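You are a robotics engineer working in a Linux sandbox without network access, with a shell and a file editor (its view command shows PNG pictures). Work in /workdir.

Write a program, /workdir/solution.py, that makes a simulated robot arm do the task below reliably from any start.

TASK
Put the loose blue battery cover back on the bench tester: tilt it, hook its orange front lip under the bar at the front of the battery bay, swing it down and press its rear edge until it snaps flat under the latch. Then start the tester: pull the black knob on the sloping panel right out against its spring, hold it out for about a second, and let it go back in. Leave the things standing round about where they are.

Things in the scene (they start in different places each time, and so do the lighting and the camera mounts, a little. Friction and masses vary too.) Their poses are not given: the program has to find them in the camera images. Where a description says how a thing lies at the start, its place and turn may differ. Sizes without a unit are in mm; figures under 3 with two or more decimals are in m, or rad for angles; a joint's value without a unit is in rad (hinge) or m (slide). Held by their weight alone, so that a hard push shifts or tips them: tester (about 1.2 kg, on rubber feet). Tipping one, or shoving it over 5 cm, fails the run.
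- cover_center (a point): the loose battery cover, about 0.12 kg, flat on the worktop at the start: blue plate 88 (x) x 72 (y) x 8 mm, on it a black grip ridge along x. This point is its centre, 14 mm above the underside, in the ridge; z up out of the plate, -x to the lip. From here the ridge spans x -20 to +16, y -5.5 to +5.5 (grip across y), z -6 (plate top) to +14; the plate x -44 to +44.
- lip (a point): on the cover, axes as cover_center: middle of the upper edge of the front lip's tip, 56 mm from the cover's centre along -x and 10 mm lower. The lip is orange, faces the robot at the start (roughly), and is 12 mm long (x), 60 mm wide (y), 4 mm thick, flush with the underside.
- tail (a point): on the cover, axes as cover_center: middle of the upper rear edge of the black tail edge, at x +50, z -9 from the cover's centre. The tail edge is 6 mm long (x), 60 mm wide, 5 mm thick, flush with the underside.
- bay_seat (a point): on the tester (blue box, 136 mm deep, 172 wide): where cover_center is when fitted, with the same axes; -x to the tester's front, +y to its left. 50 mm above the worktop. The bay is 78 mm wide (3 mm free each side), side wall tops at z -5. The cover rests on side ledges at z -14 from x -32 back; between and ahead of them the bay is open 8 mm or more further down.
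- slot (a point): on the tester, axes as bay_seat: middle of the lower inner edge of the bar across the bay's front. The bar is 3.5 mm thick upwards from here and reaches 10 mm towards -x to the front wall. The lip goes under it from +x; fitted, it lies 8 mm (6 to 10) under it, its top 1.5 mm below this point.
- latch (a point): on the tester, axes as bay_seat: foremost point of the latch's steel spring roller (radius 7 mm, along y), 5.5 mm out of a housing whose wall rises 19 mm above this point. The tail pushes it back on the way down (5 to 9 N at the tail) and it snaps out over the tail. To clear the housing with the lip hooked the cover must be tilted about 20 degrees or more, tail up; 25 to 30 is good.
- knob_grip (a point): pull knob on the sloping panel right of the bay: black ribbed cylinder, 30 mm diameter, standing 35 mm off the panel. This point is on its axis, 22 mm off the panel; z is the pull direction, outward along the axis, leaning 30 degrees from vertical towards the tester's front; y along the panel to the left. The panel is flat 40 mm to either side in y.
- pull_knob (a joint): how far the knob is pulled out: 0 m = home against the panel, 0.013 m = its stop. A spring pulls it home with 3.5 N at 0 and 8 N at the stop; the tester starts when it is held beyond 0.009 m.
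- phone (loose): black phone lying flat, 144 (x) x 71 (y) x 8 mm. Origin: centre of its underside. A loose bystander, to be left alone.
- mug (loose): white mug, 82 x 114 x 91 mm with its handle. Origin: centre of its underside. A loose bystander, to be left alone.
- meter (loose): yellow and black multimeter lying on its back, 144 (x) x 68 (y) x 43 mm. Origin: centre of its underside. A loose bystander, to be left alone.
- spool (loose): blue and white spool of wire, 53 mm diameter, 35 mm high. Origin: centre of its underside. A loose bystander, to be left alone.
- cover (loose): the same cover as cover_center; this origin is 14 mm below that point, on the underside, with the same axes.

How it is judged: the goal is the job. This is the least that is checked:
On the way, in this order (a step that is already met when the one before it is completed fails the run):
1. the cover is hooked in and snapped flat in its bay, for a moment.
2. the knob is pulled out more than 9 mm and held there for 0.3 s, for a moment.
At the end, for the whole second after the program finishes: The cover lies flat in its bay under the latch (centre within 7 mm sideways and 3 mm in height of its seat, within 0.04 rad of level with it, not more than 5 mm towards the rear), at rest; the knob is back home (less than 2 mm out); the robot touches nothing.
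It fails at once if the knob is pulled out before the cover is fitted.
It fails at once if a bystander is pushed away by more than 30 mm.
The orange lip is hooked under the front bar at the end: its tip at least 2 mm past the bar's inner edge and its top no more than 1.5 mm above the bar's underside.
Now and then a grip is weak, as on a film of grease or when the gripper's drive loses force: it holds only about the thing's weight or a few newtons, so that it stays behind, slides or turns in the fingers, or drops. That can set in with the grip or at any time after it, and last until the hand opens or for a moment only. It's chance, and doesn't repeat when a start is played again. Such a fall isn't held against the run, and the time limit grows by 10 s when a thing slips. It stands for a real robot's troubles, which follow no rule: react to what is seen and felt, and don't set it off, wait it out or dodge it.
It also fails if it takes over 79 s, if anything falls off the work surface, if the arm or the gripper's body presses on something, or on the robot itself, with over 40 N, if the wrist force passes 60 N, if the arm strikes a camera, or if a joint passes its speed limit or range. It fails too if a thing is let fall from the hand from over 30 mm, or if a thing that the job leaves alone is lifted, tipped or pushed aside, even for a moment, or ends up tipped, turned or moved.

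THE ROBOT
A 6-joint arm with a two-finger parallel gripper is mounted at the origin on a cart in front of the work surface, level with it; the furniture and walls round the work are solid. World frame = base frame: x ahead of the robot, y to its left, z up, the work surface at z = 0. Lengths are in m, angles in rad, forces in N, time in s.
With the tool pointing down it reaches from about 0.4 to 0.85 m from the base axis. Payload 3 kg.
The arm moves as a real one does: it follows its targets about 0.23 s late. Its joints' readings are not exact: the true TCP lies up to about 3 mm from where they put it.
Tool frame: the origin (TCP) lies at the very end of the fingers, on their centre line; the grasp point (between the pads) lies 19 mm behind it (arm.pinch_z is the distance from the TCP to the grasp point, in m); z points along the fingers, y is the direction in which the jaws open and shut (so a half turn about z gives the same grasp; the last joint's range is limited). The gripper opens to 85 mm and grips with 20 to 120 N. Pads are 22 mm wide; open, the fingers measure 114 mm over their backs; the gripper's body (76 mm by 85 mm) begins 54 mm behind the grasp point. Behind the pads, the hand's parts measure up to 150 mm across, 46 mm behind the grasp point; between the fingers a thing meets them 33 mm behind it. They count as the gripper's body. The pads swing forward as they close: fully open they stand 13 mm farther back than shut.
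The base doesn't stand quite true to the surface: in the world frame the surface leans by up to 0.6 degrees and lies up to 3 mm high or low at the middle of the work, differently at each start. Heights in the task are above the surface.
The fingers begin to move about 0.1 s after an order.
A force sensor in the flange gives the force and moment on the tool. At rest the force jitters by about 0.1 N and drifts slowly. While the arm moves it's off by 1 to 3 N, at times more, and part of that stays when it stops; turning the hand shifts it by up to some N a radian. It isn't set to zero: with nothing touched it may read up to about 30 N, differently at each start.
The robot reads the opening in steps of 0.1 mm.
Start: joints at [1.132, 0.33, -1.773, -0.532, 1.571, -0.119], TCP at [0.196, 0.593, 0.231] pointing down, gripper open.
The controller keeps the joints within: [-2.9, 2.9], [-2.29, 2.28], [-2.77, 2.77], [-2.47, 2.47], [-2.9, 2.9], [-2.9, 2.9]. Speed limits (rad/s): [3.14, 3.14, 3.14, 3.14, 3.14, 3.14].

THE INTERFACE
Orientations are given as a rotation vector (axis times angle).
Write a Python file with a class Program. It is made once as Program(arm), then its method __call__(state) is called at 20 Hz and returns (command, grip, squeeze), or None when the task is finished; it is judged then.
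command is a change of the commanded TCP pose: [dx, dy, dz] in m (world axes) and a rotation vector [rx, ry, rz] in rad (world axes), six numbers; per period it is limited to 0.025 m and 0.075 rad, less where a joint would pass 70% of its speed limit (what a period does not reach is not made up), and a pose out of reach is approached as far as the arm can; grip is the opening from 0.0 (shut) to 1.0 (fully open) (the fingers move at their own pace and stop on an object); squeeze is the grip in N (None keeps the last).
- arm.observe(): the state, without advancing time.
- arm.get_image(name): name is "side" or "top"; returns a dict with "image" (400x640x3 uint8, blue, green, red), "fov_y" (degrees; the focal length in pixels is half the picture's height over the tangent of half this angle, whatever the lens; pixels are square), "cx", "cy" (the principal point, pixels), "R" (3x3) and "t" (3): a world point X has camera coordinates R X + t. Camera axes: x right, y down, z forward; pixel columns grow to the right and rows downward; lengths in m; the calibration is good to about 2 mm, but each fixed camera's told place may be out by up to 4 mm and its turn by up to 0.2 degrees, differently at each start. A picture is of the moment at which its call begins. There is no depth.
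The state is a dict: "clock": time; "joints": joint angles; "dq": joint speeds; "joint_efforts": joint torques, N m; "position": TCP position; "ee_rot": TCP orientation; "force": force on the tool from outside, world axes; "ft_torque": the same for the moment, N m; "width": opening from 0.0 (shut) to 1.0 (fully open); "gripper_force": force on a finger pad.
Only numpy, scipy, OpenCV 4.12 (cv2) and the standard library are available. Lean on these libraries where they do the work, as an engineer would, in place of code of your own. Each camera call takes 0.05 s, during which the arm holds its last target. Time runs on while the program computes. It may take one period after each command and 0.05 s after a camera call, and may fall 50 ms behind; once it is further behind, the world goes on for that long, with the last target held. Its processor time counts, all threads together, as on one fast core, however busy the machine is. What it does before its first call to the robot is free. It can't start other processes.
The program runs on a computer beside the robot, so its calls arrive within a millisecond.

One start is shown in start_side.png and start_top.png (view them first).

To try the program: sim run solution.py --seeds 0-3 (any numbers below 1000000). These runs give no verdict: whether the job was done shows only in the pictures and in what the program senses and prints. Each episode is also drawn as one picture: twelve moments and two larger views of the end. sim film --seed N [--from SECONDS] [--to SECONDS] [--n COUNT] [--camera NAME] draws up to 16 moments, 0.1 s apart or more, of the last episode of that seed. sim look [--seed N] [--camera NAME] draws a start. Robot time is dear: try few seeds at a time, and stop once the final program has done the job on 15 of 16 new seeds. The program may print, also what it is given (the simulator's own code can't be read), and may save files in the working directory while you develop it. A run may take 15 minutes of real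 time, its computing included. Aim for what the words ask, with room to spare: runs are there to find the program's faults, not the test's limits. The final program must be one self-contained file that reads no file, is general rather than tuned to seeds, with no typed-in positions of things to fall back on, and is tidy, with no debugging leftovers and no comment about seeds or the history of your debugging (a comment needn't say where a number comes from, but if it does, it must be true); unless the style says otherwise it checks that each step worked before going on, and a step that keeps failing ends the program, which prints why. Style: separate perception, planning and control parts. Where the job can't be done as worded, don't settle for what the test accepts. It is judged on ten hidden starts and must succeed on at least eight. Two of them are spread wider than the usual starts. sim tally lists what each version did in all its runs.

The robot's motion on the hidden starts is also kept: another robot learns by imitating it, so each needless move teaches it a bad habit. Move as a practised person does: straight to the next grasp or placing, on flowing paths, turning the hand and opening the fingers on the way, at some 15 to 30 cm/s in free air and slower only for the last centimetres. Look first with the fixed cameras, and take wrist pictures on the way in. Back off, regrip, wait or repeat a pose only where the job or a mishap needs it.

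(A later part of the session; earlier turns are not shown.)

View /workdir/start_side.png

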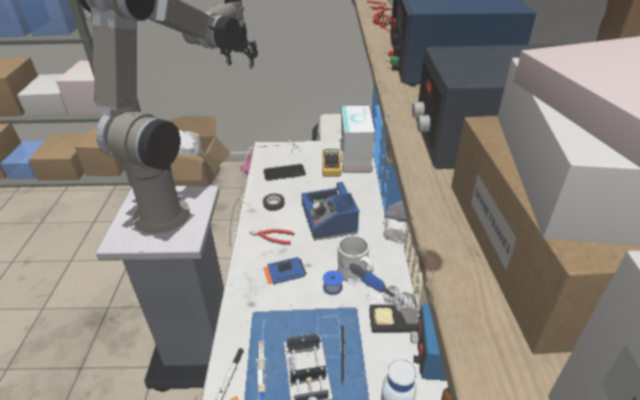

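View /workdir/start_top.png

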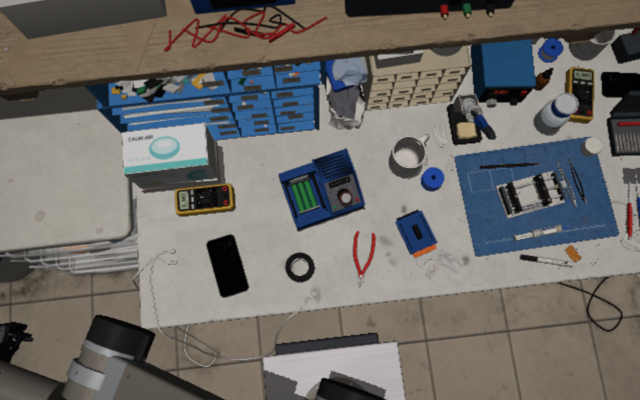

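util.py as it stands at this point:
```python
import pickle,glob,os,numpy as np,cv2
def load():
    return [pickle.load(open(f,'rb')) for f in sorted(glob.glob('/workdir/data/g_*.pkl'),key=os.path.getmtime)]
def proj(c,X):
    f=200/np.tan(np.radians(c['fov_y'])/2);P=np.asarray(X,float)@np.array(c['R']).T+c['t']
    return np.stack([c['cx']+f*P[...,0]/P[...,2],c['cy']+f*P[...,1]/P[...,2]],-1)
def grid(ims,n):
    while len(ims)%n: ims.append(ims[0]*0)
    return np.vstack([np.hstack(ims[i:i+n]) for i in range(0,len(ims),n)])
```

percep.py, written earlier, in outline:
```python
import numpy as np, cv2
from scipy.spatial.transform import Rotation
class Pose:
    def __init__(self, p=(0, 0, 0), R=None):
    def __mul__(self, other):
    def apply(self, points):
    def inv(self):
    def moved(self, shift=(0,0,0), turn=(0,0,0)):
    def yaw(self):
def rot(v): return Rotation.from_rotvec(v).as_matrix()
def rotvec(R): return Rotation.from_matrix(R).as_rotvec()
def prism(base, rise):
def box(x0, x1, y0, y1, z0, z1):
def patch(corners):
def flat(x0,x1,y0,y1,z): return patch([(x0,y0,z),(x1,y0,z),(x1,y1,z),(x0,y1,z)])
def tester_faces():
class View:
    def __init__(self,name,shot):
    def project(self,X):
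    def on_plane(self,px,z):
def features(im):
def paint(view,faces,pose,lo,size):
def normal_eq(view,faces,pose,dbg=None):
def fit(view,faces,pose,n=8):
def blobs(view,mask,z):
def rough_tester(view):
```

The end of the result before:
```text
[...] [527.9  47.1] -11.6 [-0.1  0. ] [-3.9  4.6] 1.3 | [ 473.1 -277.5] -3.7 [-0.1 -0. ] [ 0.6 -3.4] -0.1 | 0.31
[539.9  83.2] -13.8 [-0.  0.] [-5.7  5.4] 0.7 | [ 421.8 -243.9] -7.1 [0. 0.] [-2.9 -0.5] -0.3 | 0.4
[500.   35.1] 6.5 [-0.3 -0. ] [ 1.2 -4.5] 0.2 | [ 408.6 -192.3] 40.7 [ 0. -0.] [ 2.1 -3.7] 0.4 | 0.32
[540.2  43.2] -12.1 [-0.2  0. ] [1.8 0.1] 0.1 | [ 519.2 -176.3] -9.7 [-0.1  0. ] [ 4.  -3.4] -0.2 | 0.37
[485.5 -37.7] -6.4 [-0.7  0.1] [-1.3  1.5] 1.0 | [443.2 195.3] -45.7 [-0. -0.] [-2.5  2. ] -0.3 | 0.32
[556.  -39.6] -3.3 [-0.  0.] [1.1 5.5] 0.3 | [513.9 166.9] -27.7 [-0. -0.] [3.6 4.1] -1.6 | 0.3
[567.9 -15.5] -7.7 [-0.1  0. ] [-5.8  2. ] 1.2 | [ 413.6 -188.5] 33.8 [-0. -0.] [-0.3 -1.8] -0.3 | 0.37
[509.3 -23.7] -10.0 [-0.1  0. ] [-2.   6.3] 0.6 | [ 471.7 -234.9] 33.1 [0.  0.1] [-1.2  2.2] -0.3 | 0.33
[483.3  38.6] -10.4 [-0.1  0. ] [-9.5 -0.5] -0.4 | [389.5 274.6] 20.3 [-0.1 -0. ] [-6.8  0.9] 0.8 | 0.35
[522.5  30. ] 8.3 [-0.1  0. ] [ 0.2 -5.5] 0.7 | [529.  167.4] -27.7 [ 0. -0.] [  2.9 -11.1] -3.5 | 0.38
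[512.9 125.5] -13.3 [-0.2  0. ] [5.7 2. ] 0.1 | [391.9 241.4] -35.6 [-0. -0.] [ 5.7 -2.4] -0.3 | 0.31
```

```bash
cd /workdir; mkdir -p ex; (cat percep.py; cat <<'E'
import pickle
class Program:
    def __init__(s,arm):
        s.arm=arm;s.gen=s.run();s.cmd=None;s.grip=1.;s.sq=60;s.log=[];s.ims=[];s.tag=''
    def __call__(s,st):
        s.st=st
        if s.cmd is None:s.cmd=Pose(st['position'],rot(st['ee_rot']))
        s.log.append((s.tag,st,s.cmd.p,s.cmd.R))
        try:t=next(s.gen)
        except StopIteration:
            pickle.dump((s.log,s.ims),open('/workdir/ex/e_%.5f.pkl'%s.ims[0][2]['top']['t'][0],'wb'));return None
        d=np.r_[t.p-s.cmd.p,rotvec(t.R@s.cmd.R.T)];s.cmd=t
        return d,s.grip,s.sq
    def snap(s,tag):
        s.ims.append((tag,s.arm.observe(),{n:s.arm.get_image(n) for n in ('top','side')}))
    def go(s,t,T,bow=0):
        a=s.cmd;n=int(T*20);w=rotvec(t.R@a.R.T)
        for i in range(1,n+1):
            u=i/n;u=u*u*(3-2*u);yield a.moved((t.p-a.p)*u+np.array(bow)*4*u*(1-u),w*u)
    def wait(s,T):
        for i in range(int(T*20)):yield s.cmd
    def run(s):
        s.snap('start');T=View('top',s.ims[0][2]['top'])
        te=fit(T,TESTER,rough_tester(T));co=fit(T,COVER,rough_cover(T))
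        G=Pose([0,0,-.002],np.diag([1.,-1,-1]));s.grip=.4;s.tag='go'
        yield from s.go((co*G).moved([0,0,.13]),3.5,[.06,.03,0]);yield from s.wait(.4);s.snap('above')
        yield from s.go(co*G,1.5);yield from s.wait(.5);s.snap('pre');s.grip=0;s.tag='close'
        yield from s.wait(1);s.snap('gripped');s.tag='press';z0=s.st['force'][2];p0=s.cmd
        for i in range(60):
            if s.st['force'][2]-z0>12:break
            yield s.cmd.moved([0,0,-.0001])
        yield from s.wait(.6);s.tag='lift'
        yield from s.go(p0.moved([0,0,.11]),1.2);yield from s.wait(.4);s.snap('lifted')
        tip=Pose([-.056,0,-.010]).inv()
        H=lambda z:te*Pose([-.040,0,z],rot([0,-np.radians(27),0]))*tip*G
        m=H(.06);a=s.cmd
        yield from s.go(a.moved((m.p-a.p)/2,rotvec(m.R@a.R.T)/2),1);yield from s.wait(.4);s.snap('mid')
        yield from s.go(m,1);yield from s.wait(.4);s.snap('high')
        yield from s.go(H(.012),1);yield from s.wait(.6);s.snap('hover')
E
) > exp1.py; sim run exp1.py --seeds 0,5; ls ex pics
```

```text
seed 0: ran (16.1 s)
  peaks (forces smoothed over 0.04 s; joint_speed as a share of its limit): {'wrist_N': 19.55, 'joint_speed': 0.29}
seed 5: ran (15.9 s)
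  peaks (forces smoothed over 0.04 s; joint_speed as a share of its limit): {'wrist_N': 28.21, 'joint_speed': 0.29}
seed 0 drawn, picture: /workdir/pics/film_14_0.png
seed 5 drawn, picture: /workdir/pics/film_14_5.png
2 run
ex:
e_0.02049.pkl
e_0.02058.pkl

pics:
film_14_0.png
film_14_5.png
look_1.png
```

```bash
cd /workdir; cat > v1.py <<'E'
from util import *
from percep import *
np.set_printoptions(precision=2,suppress=True,linewidth=150)
for k,f in enumerate(sorted(glob.glob('ex/e_*'))):
    log,ims=pickle.load(open(f,'rb'));out=[]
    for n in ('top','side'):
      for tag,st,I in ims[1:]:
        if tag=='pre':continue
        c=proj(I[n],st['position']+[0,0,.03]).astype(int);a=I[n]['image'][c[1]-50:c[1]+50,c[0]-50:c[0]+50]
        out.append(cv2.resize((255*(a/255)**.7).astype(np.uint8),None,fx=5,fy=5,interpolation=cv2.INTER_CUBIC))
    cv2.imwrite('z%d.png'%k,grid(out,3))
    f0=[l for l in log if l[0]=='close'][0][1]['force']
    for i,(tag,st,p,R) in enumerate(log):
        if (tag in('close','press') and i%2==0) or i%8==0:print(tag,round(st['clock'],2),p*1e3,(st['position']-p)*1e3,st['force']-f0,st['ft_torque'],round(st['width']*85,1),round(st['gripper_force'],1))
E
python3 v1.py
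```

View /workdir/z0.png

View /workdir/z1.png

View /workdir/pics/film_14_0.png

```text
 0.0 [196.38 593.1  230.74] [0. 0. 0.] [-4.25  4.66  0.19] [ 0.19 -0.25 -0.08] 85.0 0.0
go 0.5 [212.92 566.99 227.52] [-13.01  19.79   3.  ] [-4.7   5.13  0.1 ] [ 0.21 -0.23 -0.08] 43.8 0.0
go 0.9 [253.98 495.73 218.95] [-23.45  42.8    5.84] [-4.46  5.18 -0.15] [ 0.22 -0.26 -0.11] 34.0 0.0
go 1.3 [305.25 389.17 206.6 ] [-27.14  61.84   8.06] [-4.47  5.05 -0.14] [ 0.2  -0.25 -0.1 ] 34.0 0.0
go 1.7 [353.67 257.79 192.06] [-23.86  74.74   9.28] [-2.57  4.17 -0.06] [ 0.13 -0.25 -0.09] 34.0 0.0
go 2.1 [390.39 114.18 176.93] [-16.41  80.58   9.38] [-1.82  3.24  0.52] [ 0.1  -0.26 -0.07] 34.0 0.0
go 2.5 [412.08 -26.3  162.79] [-7.2  77.91 11.9 ] [-1.08  2.39 -0.36] [ 0.06 -0.25 -0.09] 34.0 0.0
go 2.9 [ 420.76 -145.65  151.23] [-5.08 66.15  6.98] [0.33 0.57 0.22] [ 0.01 -0.26 -0.07] 34.0 0.0
go 3.3 [ 422.05 -224.04  143.84] [-2.14 42.22  5.01] [-0.39  0.08 -1.03] [-0.01 -0.23 -0.05] 34.0 0.0
go 3.7 [ 421.85 -243.88  142.  ] [-0.52  7.58  1.48] [-0.25 -0.17 -0.17] [-0.04 -0.23 -0.06] 34.0 0.0
go 4.2 [ 421.85 -243.88  140.34] [-0.01  0.29  2.19] [-0.48  0.89  0.21] [ 0.03 -0.22 -0.08] 34.0 0.0
go 4.6 [ 421.85 -243.88  108.3 ] [ 2.31 -1.68 22.7 ] [-0.14  0.16  0.47] [ 0.01 -0.22 -0.06] 34.0 0.0
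go 5.0 [ 421.85 -243.88   57.76] [ 2.49 -1.82 30.22] [-0.26 -0.55  0.16] [-0.01 -0.22 -0.05] 34.0 0.0
go 5.4 [ 421.85 -243.88   18.32] [ 2.26 -1.64 21.57] [-0.58 -0.18 -0.88] [-0.03 -0.23 -0.07] 34.0 0.0
go 5.8 [ 421.85 -243.88   12.  ] [-0.44  0.52  2.2 ] [-0.41  0.19 -0.1 ] [ 0.01 -0.22 -0.06] 34.0 0.0
close 6.3 [ 421.85 -243.88   12.  ] [-0.74  0.77  0.13] [ 0.   -0.05 -0.08] [-0.01 -0.24 -0.06] 34.0 0.0
close 6.4 [ 421.85 -243.88   12.  ] [-0.16  0.3   0.46] [ 0.2  -0.46  0.06] [-0.02 -0.25 -0.08] 20.8 0.0
close 6.5 [ 421.85 -243.88   12.  ] [0.29 0.2  0.75] [-0.24 -0.17  0.74] [ 0.09 -0.17 -0.06] 9.3 61.3
close 6.6 [ 421.85 -243.88   12.  ] [0.29 0.2  0.75] [-0.09 -0.71  1.47] [-0.01 -0.22 -0.06] 9.3 61.3
close 6.7 [ 421.85 -243.88   12.  ] [0.3  0.19 0.76] [-0.18 -0.55  1.36] [ 0.01 -0.23 -0.05] 9.3 61.3
close 6.8 [ 421.85 -243.88   12.  ] [0.3  0.19 0.76] [-0.14 -0.47  1.61] [ 0.   -0.23 -0.08] 9.3 61.3
close 6.9 [ 421.85 -243.88   12.  ] [0.3  0.19 0.76] [-0.39 -0.8   1.6 ] [ 0.02 -0.23 -0.05] 9.3 61.3
close 7.0 [ 421.85 -243.88   12.  ] [0.29 0.19 0.76] [-0.21 -0.21  1.36] [ 0.   -0.22 -0.06] 9.3 61.3
close 7.1 [ 421.85 -243.88   12.  ] [0.3  0.19 0.76] [-0.2  -0.33  1.35] [ 0.01 -0.22 -0.07] 9.3 61.3
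close 7.2 [ 421.85 -243.88   12.  ] [0.3  0.19 0.76] [-0.17 -0.36  1.21] [ 0.01 -0.21 -0.07] 9.3 61.3
press 7.4 [ 421.85 -243.88   11.8 ] [0.29 0.2  0.96] [-0.15 -0.68  1.4 ] [ 0.01 -0.21 -0.06] 9.3 61.3
press 7.5 [ 421.85 -243.88   11.6 ] [0.3  0.19 1.16] [-0.1  -0.82  1.39] [-0.   -0.22 -0.07] 9.3 61.3
press 7.6 [ 421.85 -243.88   11.4 ] [0.36 0.14 1.31] [-1.67  0.83  7.74] [ 0.28  0.13 -0.08] 9.3 62.3
press 7.7 [ 421.85 -243.88   11.2 ] [ 0.63 -0.07  1.51] [-2.39  1.82 10.9 ] [ 0.47  0.26 -0.06] 9.3 62.7
press 7.8 [ 421.85 -243.88   11.  ] [ 0.77 -0.18  1.69] [-2.64  2.68 13.5 ] [ 0.55  0.36 -0.06] 9.3 63.0
press 7.9 [ 421.85 -243.88   11.  ] [ 0.91 -0.29  1.69] [-3.35  2.97 16.16] [ 0.65  0.46 -0.07] 9.3 63.4
press 8.0 [ 421.85 -243.88   11.  ] [ 0.99 -0.36  1.68] [-3.66  3.03 17.7 ] [ 0.69  0.54 -0.07] 9.3 63.6
press 8.1 [ 421.85 -243.88   11.  ] [ 1.05 -0.39  1.68] [-3.4   3.48 18.46] [ 0.71  0.54 -0.06] 9.3 63.7
press 8.2 [ 421.85 -243.88   11.  ] [ 1.06 -0.41  1.67] [-3.56  3.07 18.54] [ 0.72  0.55 -0.07] 9.3 63.7
press 8.3 [ 421.85 -243.88   11.  ] [ 1.07 -0.42  1.67] [-3.61  3.2  18.59] [ 0.73  0.58 -0.07] 9.3 63.7
press 8.4 [ 421.85 -243.88   11.  ] [ 1.07 -0.43  1.68] [-3.99  3.06 18.93] [ 0.76  0.59 -0.08] 9.3 63.7
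lift 8.8 [ 421.85 -243.88   39.78] [  1.57  -0.83 -20.25] [ 0.11  0.09 -2.63] [-0.01 -0.22 -0.05] 9.3 61.0
lift 9.2 [ 421.85 -243.88   93.22] [  2.86  -1.87 -28.29] [ 0.01 -0.86 -2.01] [-0.02 -0.25 -0.06] 9.3 61.0
lift 9.6 [ 421.85 -243.88  122.  ] [ -0.12   0.53 -13.4 ] [ 0.26 -1.09 -0.93] [-0.06 -0.23 -0.07] 9.3 61.0
lift 10.0 [ 421.85 -243.88  122.  ] [ 0.05  0.39 -0.31] [-0.52 -0.96 -1.61] [-0.05 -0.22 -0.06] 9.3 61.0
lift 10.5 [ 443.7  -186.58  125.62] [-14.41 -42.73  -0.57] [-0.67 -1.6  -0.86] [-0.05 -0.15 -0.08] 9.3 61.0
lift 10.9 [477.48 -98.02 131.21] [-14.25 -50.71   2.31] [ 0.62 -1.08 -1.31] [ 0.03 -0.02 -0.03] 9.3 61.0
lift 11.3 [483.93 -81.1  132.28] [ 0.86 -7.2   4.42] [-0.75 -0.67  0.18] [ 0.07  0.1  -0.02] 9.3 61.0
lift 11.8 [490.39 -64.17 133.34] [ -5.56 -15.29  -0.17] [ 0.27 -1.1  -0.16] [-0.    0.12 -0.04] 9.3 61.0
lift 12.2 [524.16  24.39 138.93] [-22.06 -50.24  -5.39] [-0.84 -1.47  1.25] [ 0.07  0.22 -0.02] 9.3 61.0
lift 12.6 [546.02  81.69 142.55] [-11.97 -24.29  -3.72] [-0.06  0.14  1.21] [0.13 0.35 0.02] 9.3 61.0
lift 13.0 [546.02  81.69 142.55] [-1.03 -0.77 -0.13] [-0.32 -1.29  1.02] [0.11 0.38 0.  ] 9.3 61.0
lift 13.5 [546.02  81.69 125.66] [ 0.11  0.18 11.95] [-0.87 -0.31  1.74] [0.11 0.42 0.01] 9.3 61.0
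lift 13.9 [546.02  81.69  99.54] [ 0.25  0.21 13.88] [-1.6  -0.62  1.52] [0.15 0.43 0.02] 9.3 61.0
lift 14.3 [546.02  81.69  94.55] [0.13 0.2  1.97] [-0.83 -0.66  1.37] [0.12 0.42 0.02] 9.3 61.0
lift 14.7 [546.02  81.69  94.55] [0.13 0.21 0.63] [-0.55 -1.35  1.48] [0.13 0.4  0.02] 9.3 61.0
 0.0 [196.36 593.1  230.74] [0. 0. 0.] [-3.33  2.59 -0.02] [-0.54 -0.17  0.36] 85.0 0.0
go 0.5 [213.67 582.89 227.52] [-13.81   8.37   2.35] [-3.31  3.28 -0.98] [-0.5  -0.2   0.33] 43.8 0.0
go 0.9 [256.81 554.07 218.95] [-24.82  17.54   5.53] [-2.75  2.15 -0.49] [-0.58 -0.22  0.42] 34.0 0.0
go 1.3 [311.05 508.63 206.6 ] [-29.59  26.63   7.53] [-2.37  3.66  0.  ] [-0.55 -0.26  0.35] 34.0 0.0
go 1.7 [362.97 449.2  192.06] [-27.37  34.2    8.64] [-2.87  3.31 -0.44] [-0.56 -0.22  0.29] 34.0 0.0
go 2.1 [403.34 380.48 176.93] [-20.45  38.84   8.87] [-1.    1.49  0.72] [-0.61 -0.22  0.21] 34.0 0.0
go 2.5 [428.44 309.97 162.79] [-11.98  39.07   8.21] [-0.64  1.87  1.25] [-0.59 -0.27  0.03] 34.0 0.0
go 2.9 [439.91 247.81 151.23] [-4.86 33.51  6.7 ] [0.45 0.98 0.01] [-0.7  -0.31 -0.12] 34.0 0.0
go 3.3 [442.97 205.96 143.84] [-0.94 21.32  4.27] [0.07 0.68 2.  ] [-0.7  -0.31 -0.23] 34.0 0.0
go 3.7 [443.22 195.25 142.  ] [0.04 3.97 1.19] [-0.06  0.4   0.19] [-0.76 -0.26 -0.27] 34.0 0.0
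go 4.2 [443.22 195.25 140.34] [0.14 0.22 2.23] [-0.47 -0.09  0.46] [-0.77 -0.25 -0.29] 34.0 0.0
go 4.6 [443.22 195.25 108.3 ] [ 0.79  0.37 22.33] [-0.2  -0.29  0.49] [-0.8  -0.25 -0.26] 34.0 0.0
go 5.0 [443.22 195.25  57.76] [ 1.12  0.46 29.98] [-0.75  0.57  0.58] [-0.73 -0.27 -0.27] 34.0 0.0
go 5.4 [443.22 195.25  18.32] [ 0.92  0.39 21.65] [-0.07  0.11 -0.39] [-0.78 -0.26 -0.27] 34.0 0.0
go 5.8 [443.22 195.25  12.  ] [-2.44 -0.5   1.7 ] [-0.61 -0.76  0.03] [-0.82 -0.25 -0.25] 34.0 0.0
close 6.3 [443.22 195.25  12.  ] [-0.05  0.13  0.53] [-0.32 -0.13  0.2 ] [-0.78 -0.28 -0.28] 34.0 0.0
close 6.4 [443.22 195.25  12.  ] [0.02 0.16 0.54] [-0.23  0.2   0.  ] [-0.77 -0.27 -0.26] 20.8 0.0
close 6.5 [443.22 195.25  12.  ] [0.35 0.24 0.79] [0.86 0.37 0.55] [-0.73 -0.27 -0.31] 9.3 61.4
close 6.6 [443.22 195.25  12.  ] [0.35 0.25 0.79] [0.54 0.12 0.46] [-0.76 -0.29 -0.32] 9.3 61.5
close 6.7 [443.22 195.25  12.  ] [0.35 0.25 0.79] [0.66 0.21 0.54] [-0.77 -0.29 -0.32] 9.3 61.5
close 6.8 [443.22 195.25  12.  ] [0.35 0.25 0.79] [0.34 0.12 0.55] [-0.78 -0.32 -0.32] 9.3 61.5
close 6.9 [443.22 195.25  12.  ] [0.36 0.24 0.79] [0.47 0.22 0.62] [-0.77 -0.3  -0.31] 9.3 61.5
close 7.0 [443.22 195.25  12.  ] [0.35 0.25 0.79] [0.6  0.19 0.57] [-0.77 -0.3  -0.3 ] 9.3 61.5
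close 7.1 [443.22 195.25  12.  ] [0.35 0.25 0.78] [0.8  0.13 0.56] [-0.76 -0.29 -0.31] 9.3 61.5
close 7.2 [443.22 195.25  12.  ] [0.35 0.25 0.79] [0.51 0.22 0.78] [-0.77 -0.28 -0.3 ] 9.3 61.5
press 7.4 [443.22 195.25  11.8 ] [0.35 0.25 0.99] [0.58 0.12 0.85] [-0.78 -0.29 -0.3 ] 9.3 61.5
press 7.5 [443.22 195.25  11.6 ] [0.35 0.25 1.19] [ 0.62 -0.05  0.61] [-0.76 -0.29 -0.3 ] 9.3 61.5
press 7.6 [443.22 195.25  11.4 ] [0.36 0.25 1.32] [-2.42 -1.01 19.1 ] [-0.94  0.27 -0.3 ] 9.3 63.9
press 7.7 [443.22 195.25  11.4 ] [0.55 0.3  1.31] [-4.88 -1.98 22.19] [-1.09  0.7  -0.3 ] 9.3 64.4
press 7.8 [443.22 195.25  11.4 ] [0.73 0.35 1.29] [-6.47 -1.87 26.81] [-1.13  0.91 -0.26] 9.3 65.0
press 7.9 [443.22 195.25  11.4 ] [0.8  0.37 1.3 ] [-6.17 -1.84 25.79] [-1.16  0.87 -0.26] 9.3 64.9
press 8.0 [443.22 195.25  11.4 ] [0.86 0.38 1.3 ] [-5.75 -1.8  23.66] [-1.1   0.79 -0.26] 9.3 64.6
press 8.1 [443.22 195.25  11.4 ] [0.87 0.39 1.3 ] [-5.9  -1.73 24.11] [-1.12  0.86 -0.27] 9.3 64.7
press 8.2 [443.22 195.25  11.4 ] [0.86 0.39 1.3 ] [-6.47 -1.91 24.34] [-1.13  0.89 -0.25] 9.3 64.7
lift 8.4 [443.22 195.25  19.59] [ 0.87  0.39 -6.89] [-6.23 -1.95 24.32] [-1.13  0.91 -0.26] 9.3 64.7
lift 8.8 [443.22 195.25  66.7 ] [  3.82   1.18 -26.75] [ 0.33  0.56 -1.42] [-0.78 -0.28 -0.28] 9.3 61.3
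lift 9.2 [443.22 195.25 113.81] [ -0.66  -0.02 -26.  ] [-0.02 -0.1  -1.61] [-0.79 -0.27 -0.29] 9.3 61.3
lift 9.6 [443.22 195.25 122.  ] [-0.45  0.03 -3.52] [-0.11 -0.42 -0.71] [-0.79 -0.25 -0.27] 9.3 61.3
lift 10.1 [445.74 183.1  123.07] [-2.07 11.45 -0.61] [-0.23  0.62 -1.74] [-0.79 -0.25 -0.27] 9.3 61.3
lift 10.5 [458.94 119.54 128.66] [-3.55 37.32  2.14] [-0.82  1.68 -0.81] [-0.68 -0.17 -0.26] 9.3 61.3
lift 10.9 [467.48  78.41 132.28] [ 0.68 17.92  3.6 ] [-2.25  0.99 -0.33] [-0.64 -0.02 -0.23] 9.3 61.3
lift 11.3 [467.48  78.41 132.28] [1.22 0.95 2.19] [-1.11  1.85 -0.87] [-0.62 -0.02 -0.24] 9.3 61.3
lift 11.8 [476.02  37.28 135.89] [-5.3  27.02 -1.78] [-2.42  1.74 -0.91] [-0.59  0.06 -0.17] 9.3 61.3
lift 12.2 [489.21 -26.29 141.48] [-5.79 31.69 -2.55] [-1.67  1.79  0.28] [-0.56  0.19 -0.19] 9.3 61.3
lift 12.6 [491.74 -38.44 142.55] [-1.79  2.67 -0.54] [-2.45  1.42 -0.08] [-0.65  0.27 -0.18] 9.3 61.3
lift 13.1 [491.74 -38.44 137.56] [-0.74  0.38  4.58] [-3.02  2.33 -1.03] [-0.63  0.33 -0.15] 9.3 61.3
lift 13.5 [491.74 -38.44 111.45] [ 0.17  0.17 15.3 ] [-2.8   1.66 -0.43] [-0.63  0.3  -0.17] 9.3 61.3
lift 13.9 [491.74 -38.44  94.55] [0.16 0.15 7.46] [-2.33  1.65 -0.41] [-0.64  0.28 -0.19] 9.3 61.3
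lift 14.3 [491.74 -38.44  94.55] [0.13 0.16 0.82] [-2.29  1.59 -0.77] [-0.66  0.27 -0.19] 9.3 61.3
```

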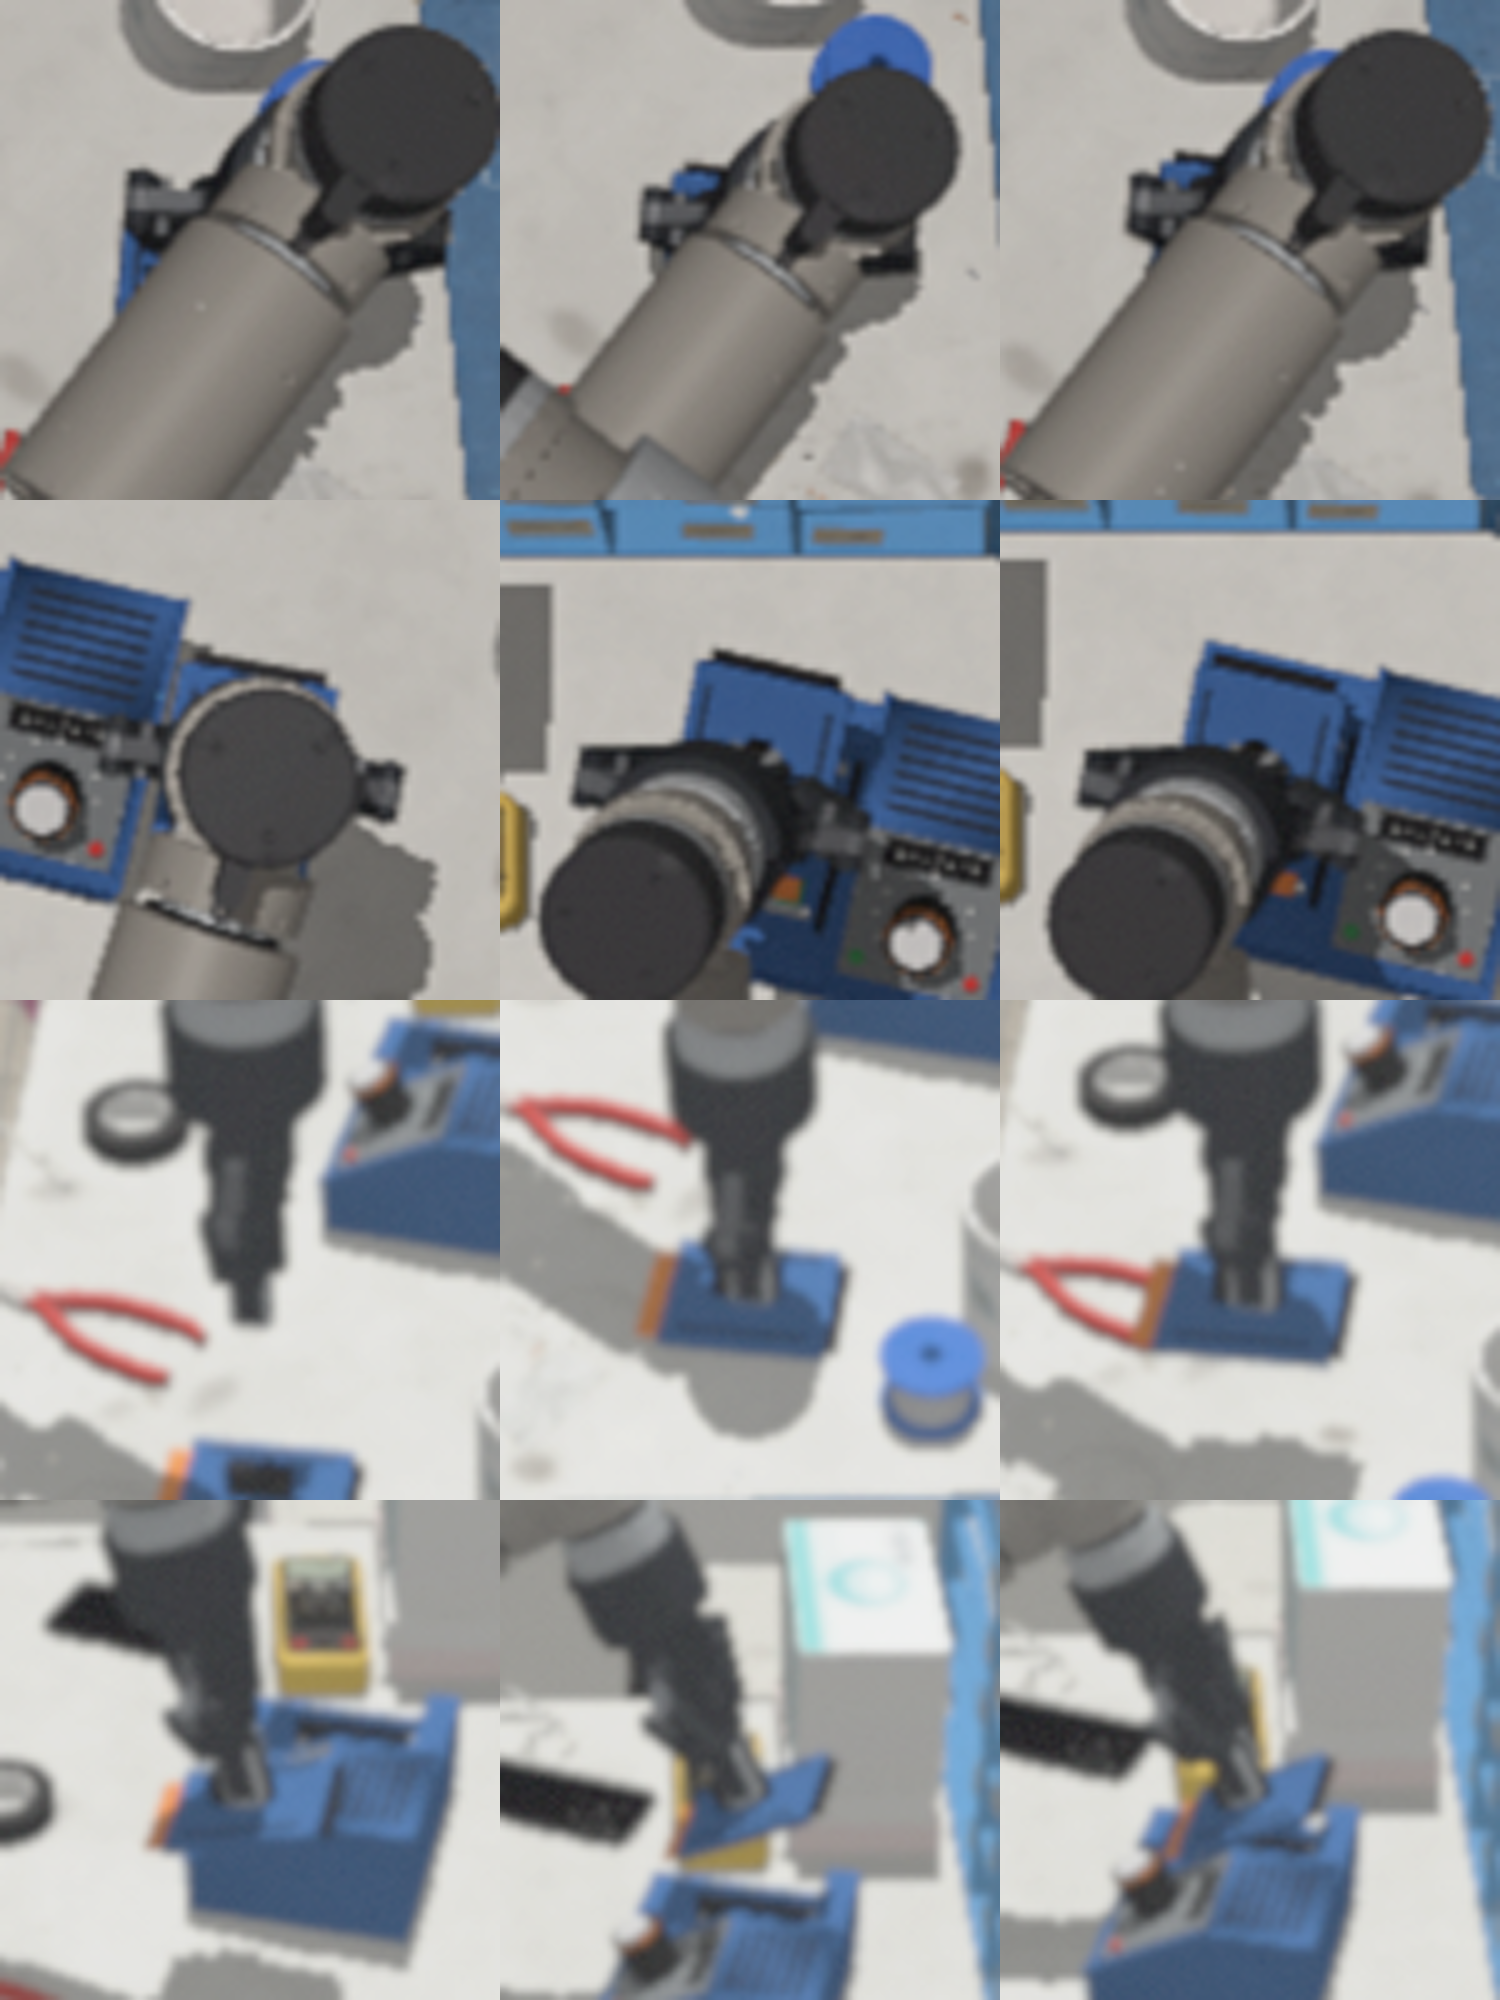

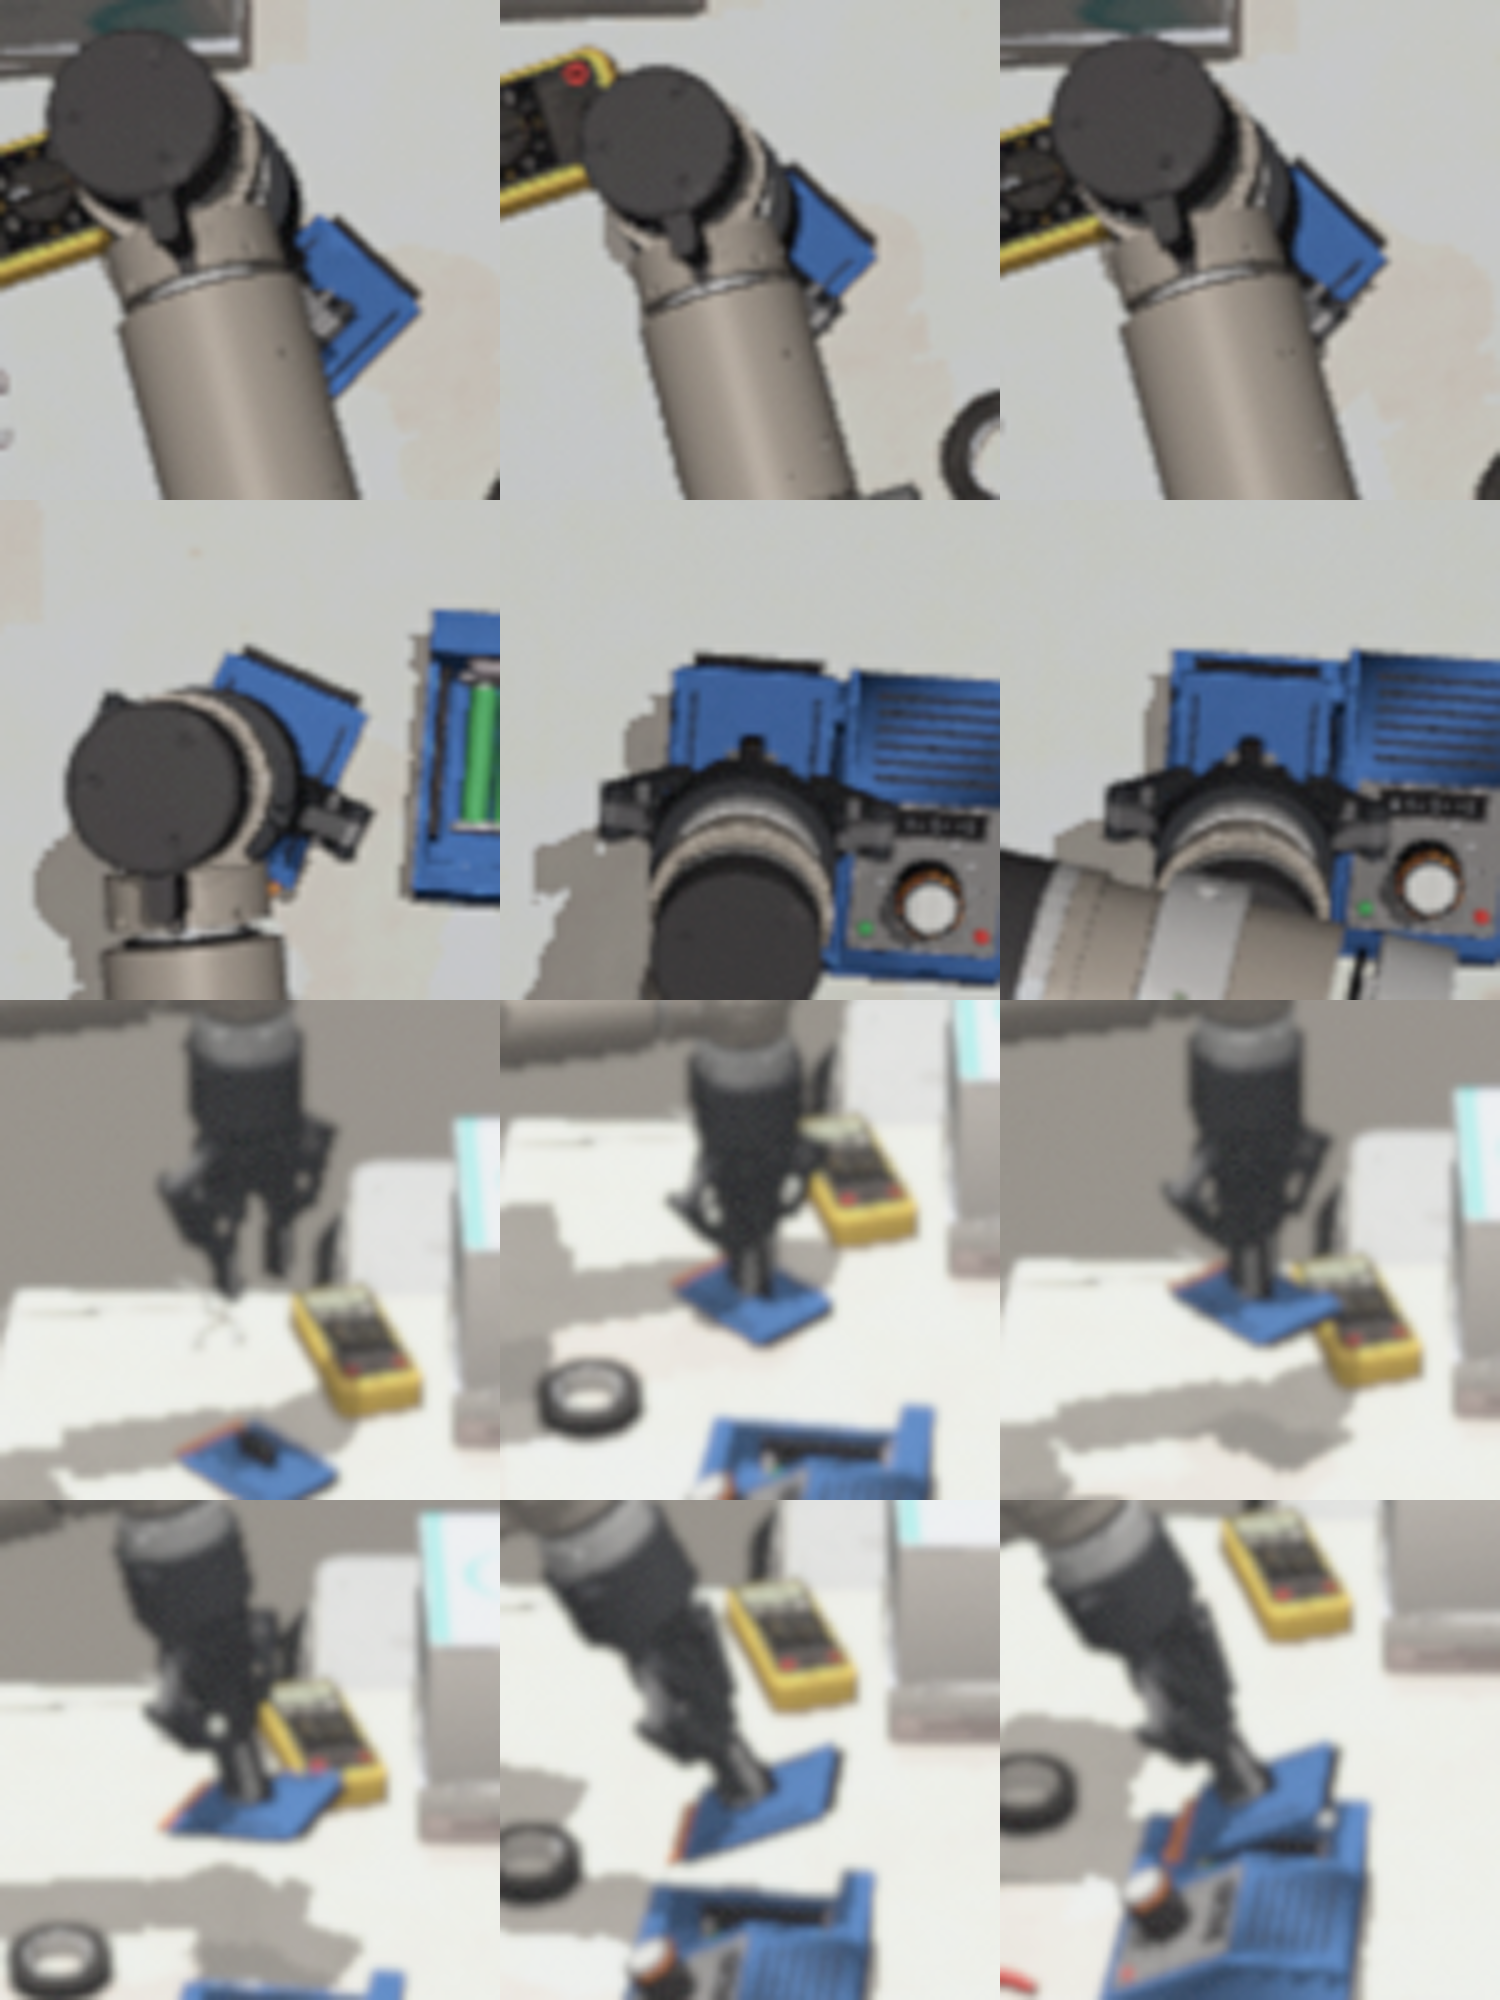

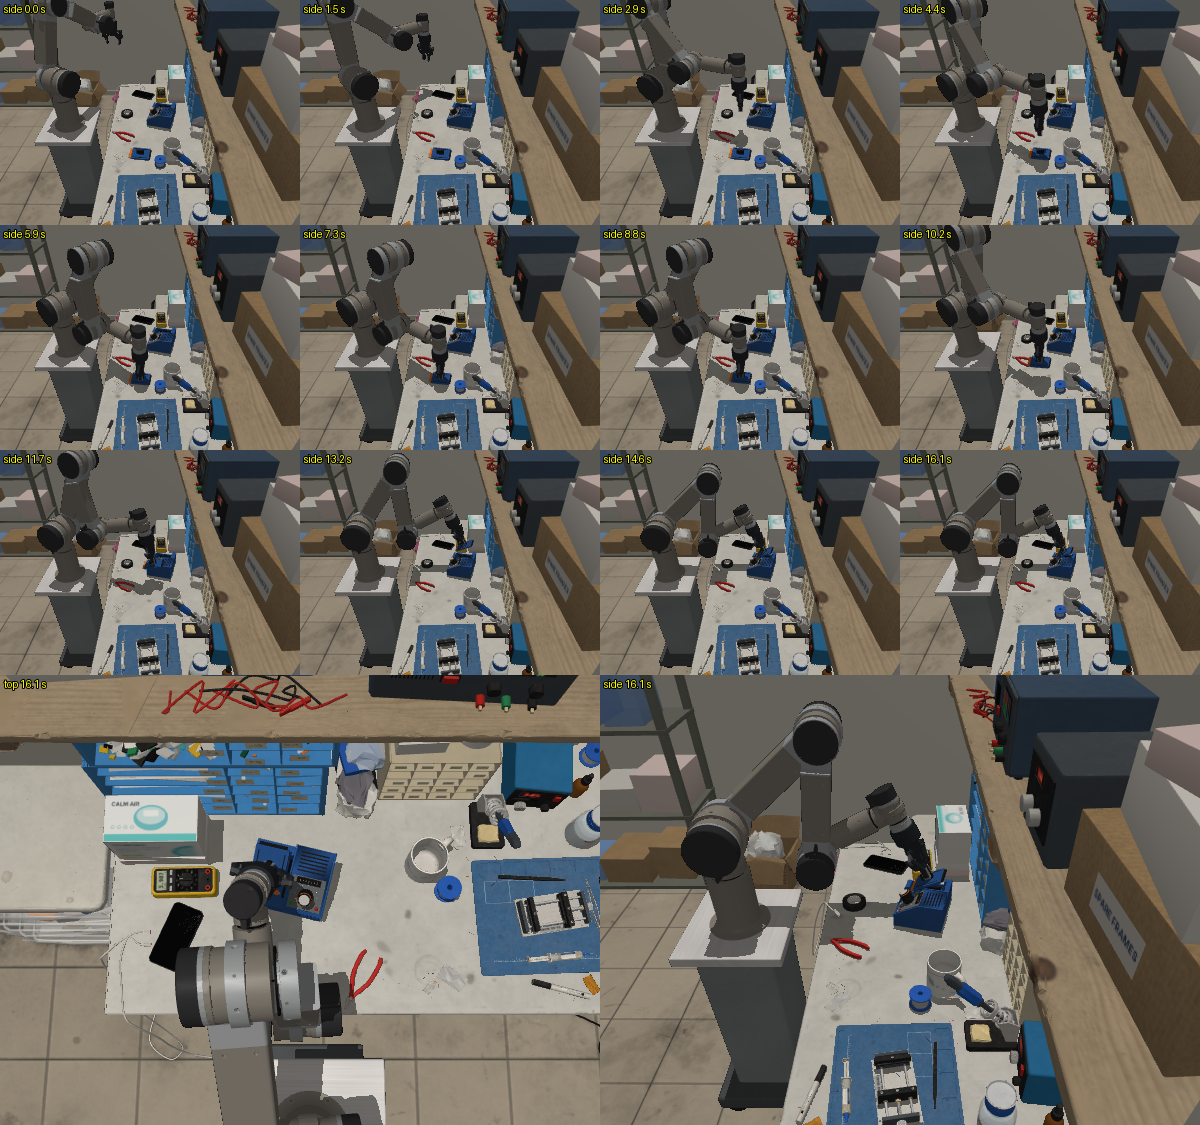

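```bash
cd /workdir; cat > kin.py <<'E'
from util import *
from percep import *
from scipy.optimize import least_squares
np.set_printoptions(precision=3,suppress=True,linewidth=150)
L=[pickle.load(open(f,'rb')) for f in sorted(glob.glob('ex/e_*'))]
S=[l[1] for log,_ in L for l in log]
for _,ims in L:
    for t,st,_ in ims:print(t,st['joints'],st['position'])
Q=np.array([s['joints'] for s in S]);P=np.array([s['position'] for s in S]);Z=np.array([rot(s['ee_rot'])[:,2] for s in S])
c,s=np.cos(Q[:,0]),np.sin(Q[:,0]);r=P[:,0]*c+P[:,1]*s;t=-P[:,0]*s+P[:,1]*c;zr=Z[:,0]*c+Z[:,1]*s;zt=-Z[:,0]*s+Z[:,1]*c
print('pitch',np.linalg.lstsq(np.c_[Q[:,1:4],c*0+1],np.arctan2(zr,-Z[:,2]),rcond=None)[0])
print('t',np.linalg.lstsq(np.c_[zt,c*0+1],t,rcond=None)[:2])
for s3 in(1,-1):
  for s4 in (1,-1):
    A=np.c_[Q[:,1],Q[:,1]+s3*Q[:,2],Q[:,1]+s3*Q[:,2]+s4*Q[:,3]]
    M=np.r_[np.c_[np.sin(A),zr,0*c],np.c_[np.cos(A),Z[:,2],0*c+1]];print(s3,s4,np.linalg.lstsq(M,np.r_[r,P[:,2]],rcond=None)[:2])
log=L[0][0][:75];T=np.array([l[1]['clock'] for l in log]);y=np.array([l[1]['position'][1] for l in log]);u=np.array([l[2][1] for l in log]);print(T[:5])
print(np.c_[T,u*1e3,y*1e3][:12])
E
python3 kin.py
python3 -c "
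from util import *
from percep import *
D=load();acc=0
for d in D:
    T=View('top',d['top'][0]);p=fit(T,COVER,rough_cover(T))
    x,y=np.mgrid[70:-70:-.2,50:-50:-.2];q=T.project(p.apply(np.stack([x,y,x*0-6],-1)*1e-3)).astype(np.float32)
    acc=acc+cv2.remap(T.image,q[...,0],q[...,1],cv2.INTER_CUBIC)/len(D)
a=(255*(acc/255)**.7).astype(np.uint8)
for k in range(0,700,50):a[k,::5]=255
for k in range(0,500,50):a[::5,k]=255
acc=0
for d in D:
    T=View('top',d['top'][0]);p=fit(T,TESTER,rough_tester(T))
    x,y=np.mgrid[90:-85:-.25,60:-140:-.25];q=T.project(p.apply(np.stack([x,y,x*0-5],-1)*1e-3)).astype(np.float32)
    acc=acc+cv2.remap(T.image,q[...,0],q[...,1],cv2.INTER_CUBIC)/len(D)
b=(255*(acc/255)**.7).astype(np.uint8)
for k in range(0,700,40):b[k,::5]=255
for k in range(0,800,40):b[::5,k]=255
cv2.imwrite('z.png',np.hstack([a,b]))"
```

View /workdir/z.png

```text
start [ 1.132  0.33  -1.773 -0.532  1.571 -0.119] [0.196 0.593 0.231]
above [-0.676  0.202 -2.345 -0.977  1.571 -0.552] [ 0.422 -0.243  0.143]
pre [-0.677  0.694 -2.393 -1.515  1.571 -0.552] [ 0.421 -0.243  0.012]
gripped [-0.677  0.695 -2.391 -1.517  1.572 -0.552] [ 0.422 -0.244  0.013]
lifted [-0.677  0.272 -2.366 -1.067  1.572 -0.552] [ 0.422 -0.243  0.122]
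mid [-0.334  0.402 -2.533 -1.602  1.601 -0.149] [ 0.485 -0.083  0.134]
high [ 0.07   0.674 -2.414 -1.966  1.431  0.278] [0.545 0.081 0.142]
hover [ 0.072  0.87  -2.376 -2.128  1.43   0.281] [0.546 0.082 0.095]
start [ 1.132  0.33  -1.773 -0.532  1.571 -0.119] [0.196 0.593 0.231]
above [ 0.263  0.197 -2.351 -0.978  1.57   1.06 ] [0.443 0.196 0.143]
pre [ 0.262  0.693 -2.4   -1.522  1.57   1.06 ] [0.443 0.195 0.013]
gripped [ 0.262  0.693 -2.399 -1.523  1.57   1.06 ] [0.444 0.195 0.013]
lifted [ 0.262  0.267 -2.374 -1.069  1.57   1.06 ] [0.443 0.195 0.122]
mid [ 0.048  0.383 -2.569 -1.611  1.493  0.503] [0.469 0.079 0.134]
high [-0.258  0.71  -2.626 -2.229  1.634 -0.128] [ 0.49  -0.038  0.142]
hover [-0.26   0.958 -2.575 -2.43   1.638 -0.132] [ 0.492 -0.038  0.095]
pitch [-1.     1.    -1.     1.571]
t (array([0.227, 0.074]), array([0.]))
1 1 (array([-0.032, -0.518,  0.048,  0.046,  0.067]), array([10.464]))
1 -1 (array([ 0.279, -0.236, -0.215,  0.432,  0.369]), array([7.435]))
-1 1 (array([0.362, 0.315, 0.232, 0.227, 0.276]), array([0.]))
-1 -1 (array([0.754, 0.532, 0.072, 0.369, 0.314]), array([3.796]))
[0.   0.15 0.2  0.25 0.3 ]
[[  0.    593.098 593.098]
 [  0.15  592.663 593.1  ]
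 [  0.2   591.375 593.096]
 [  0.25  589.257 593.096]
 [  0.3   586.331 593.093]
 [  0.35  582.621 593.117]
 [  0.4   578.146 592.01 ]
 [  0.45  572.928 589.675]
 [  0.5   566.987 586.782]
 [  0.55  560.343 583.092]
 [  0.6   553.014 578.676]
 [  0.65  545.02  573.581]]
```

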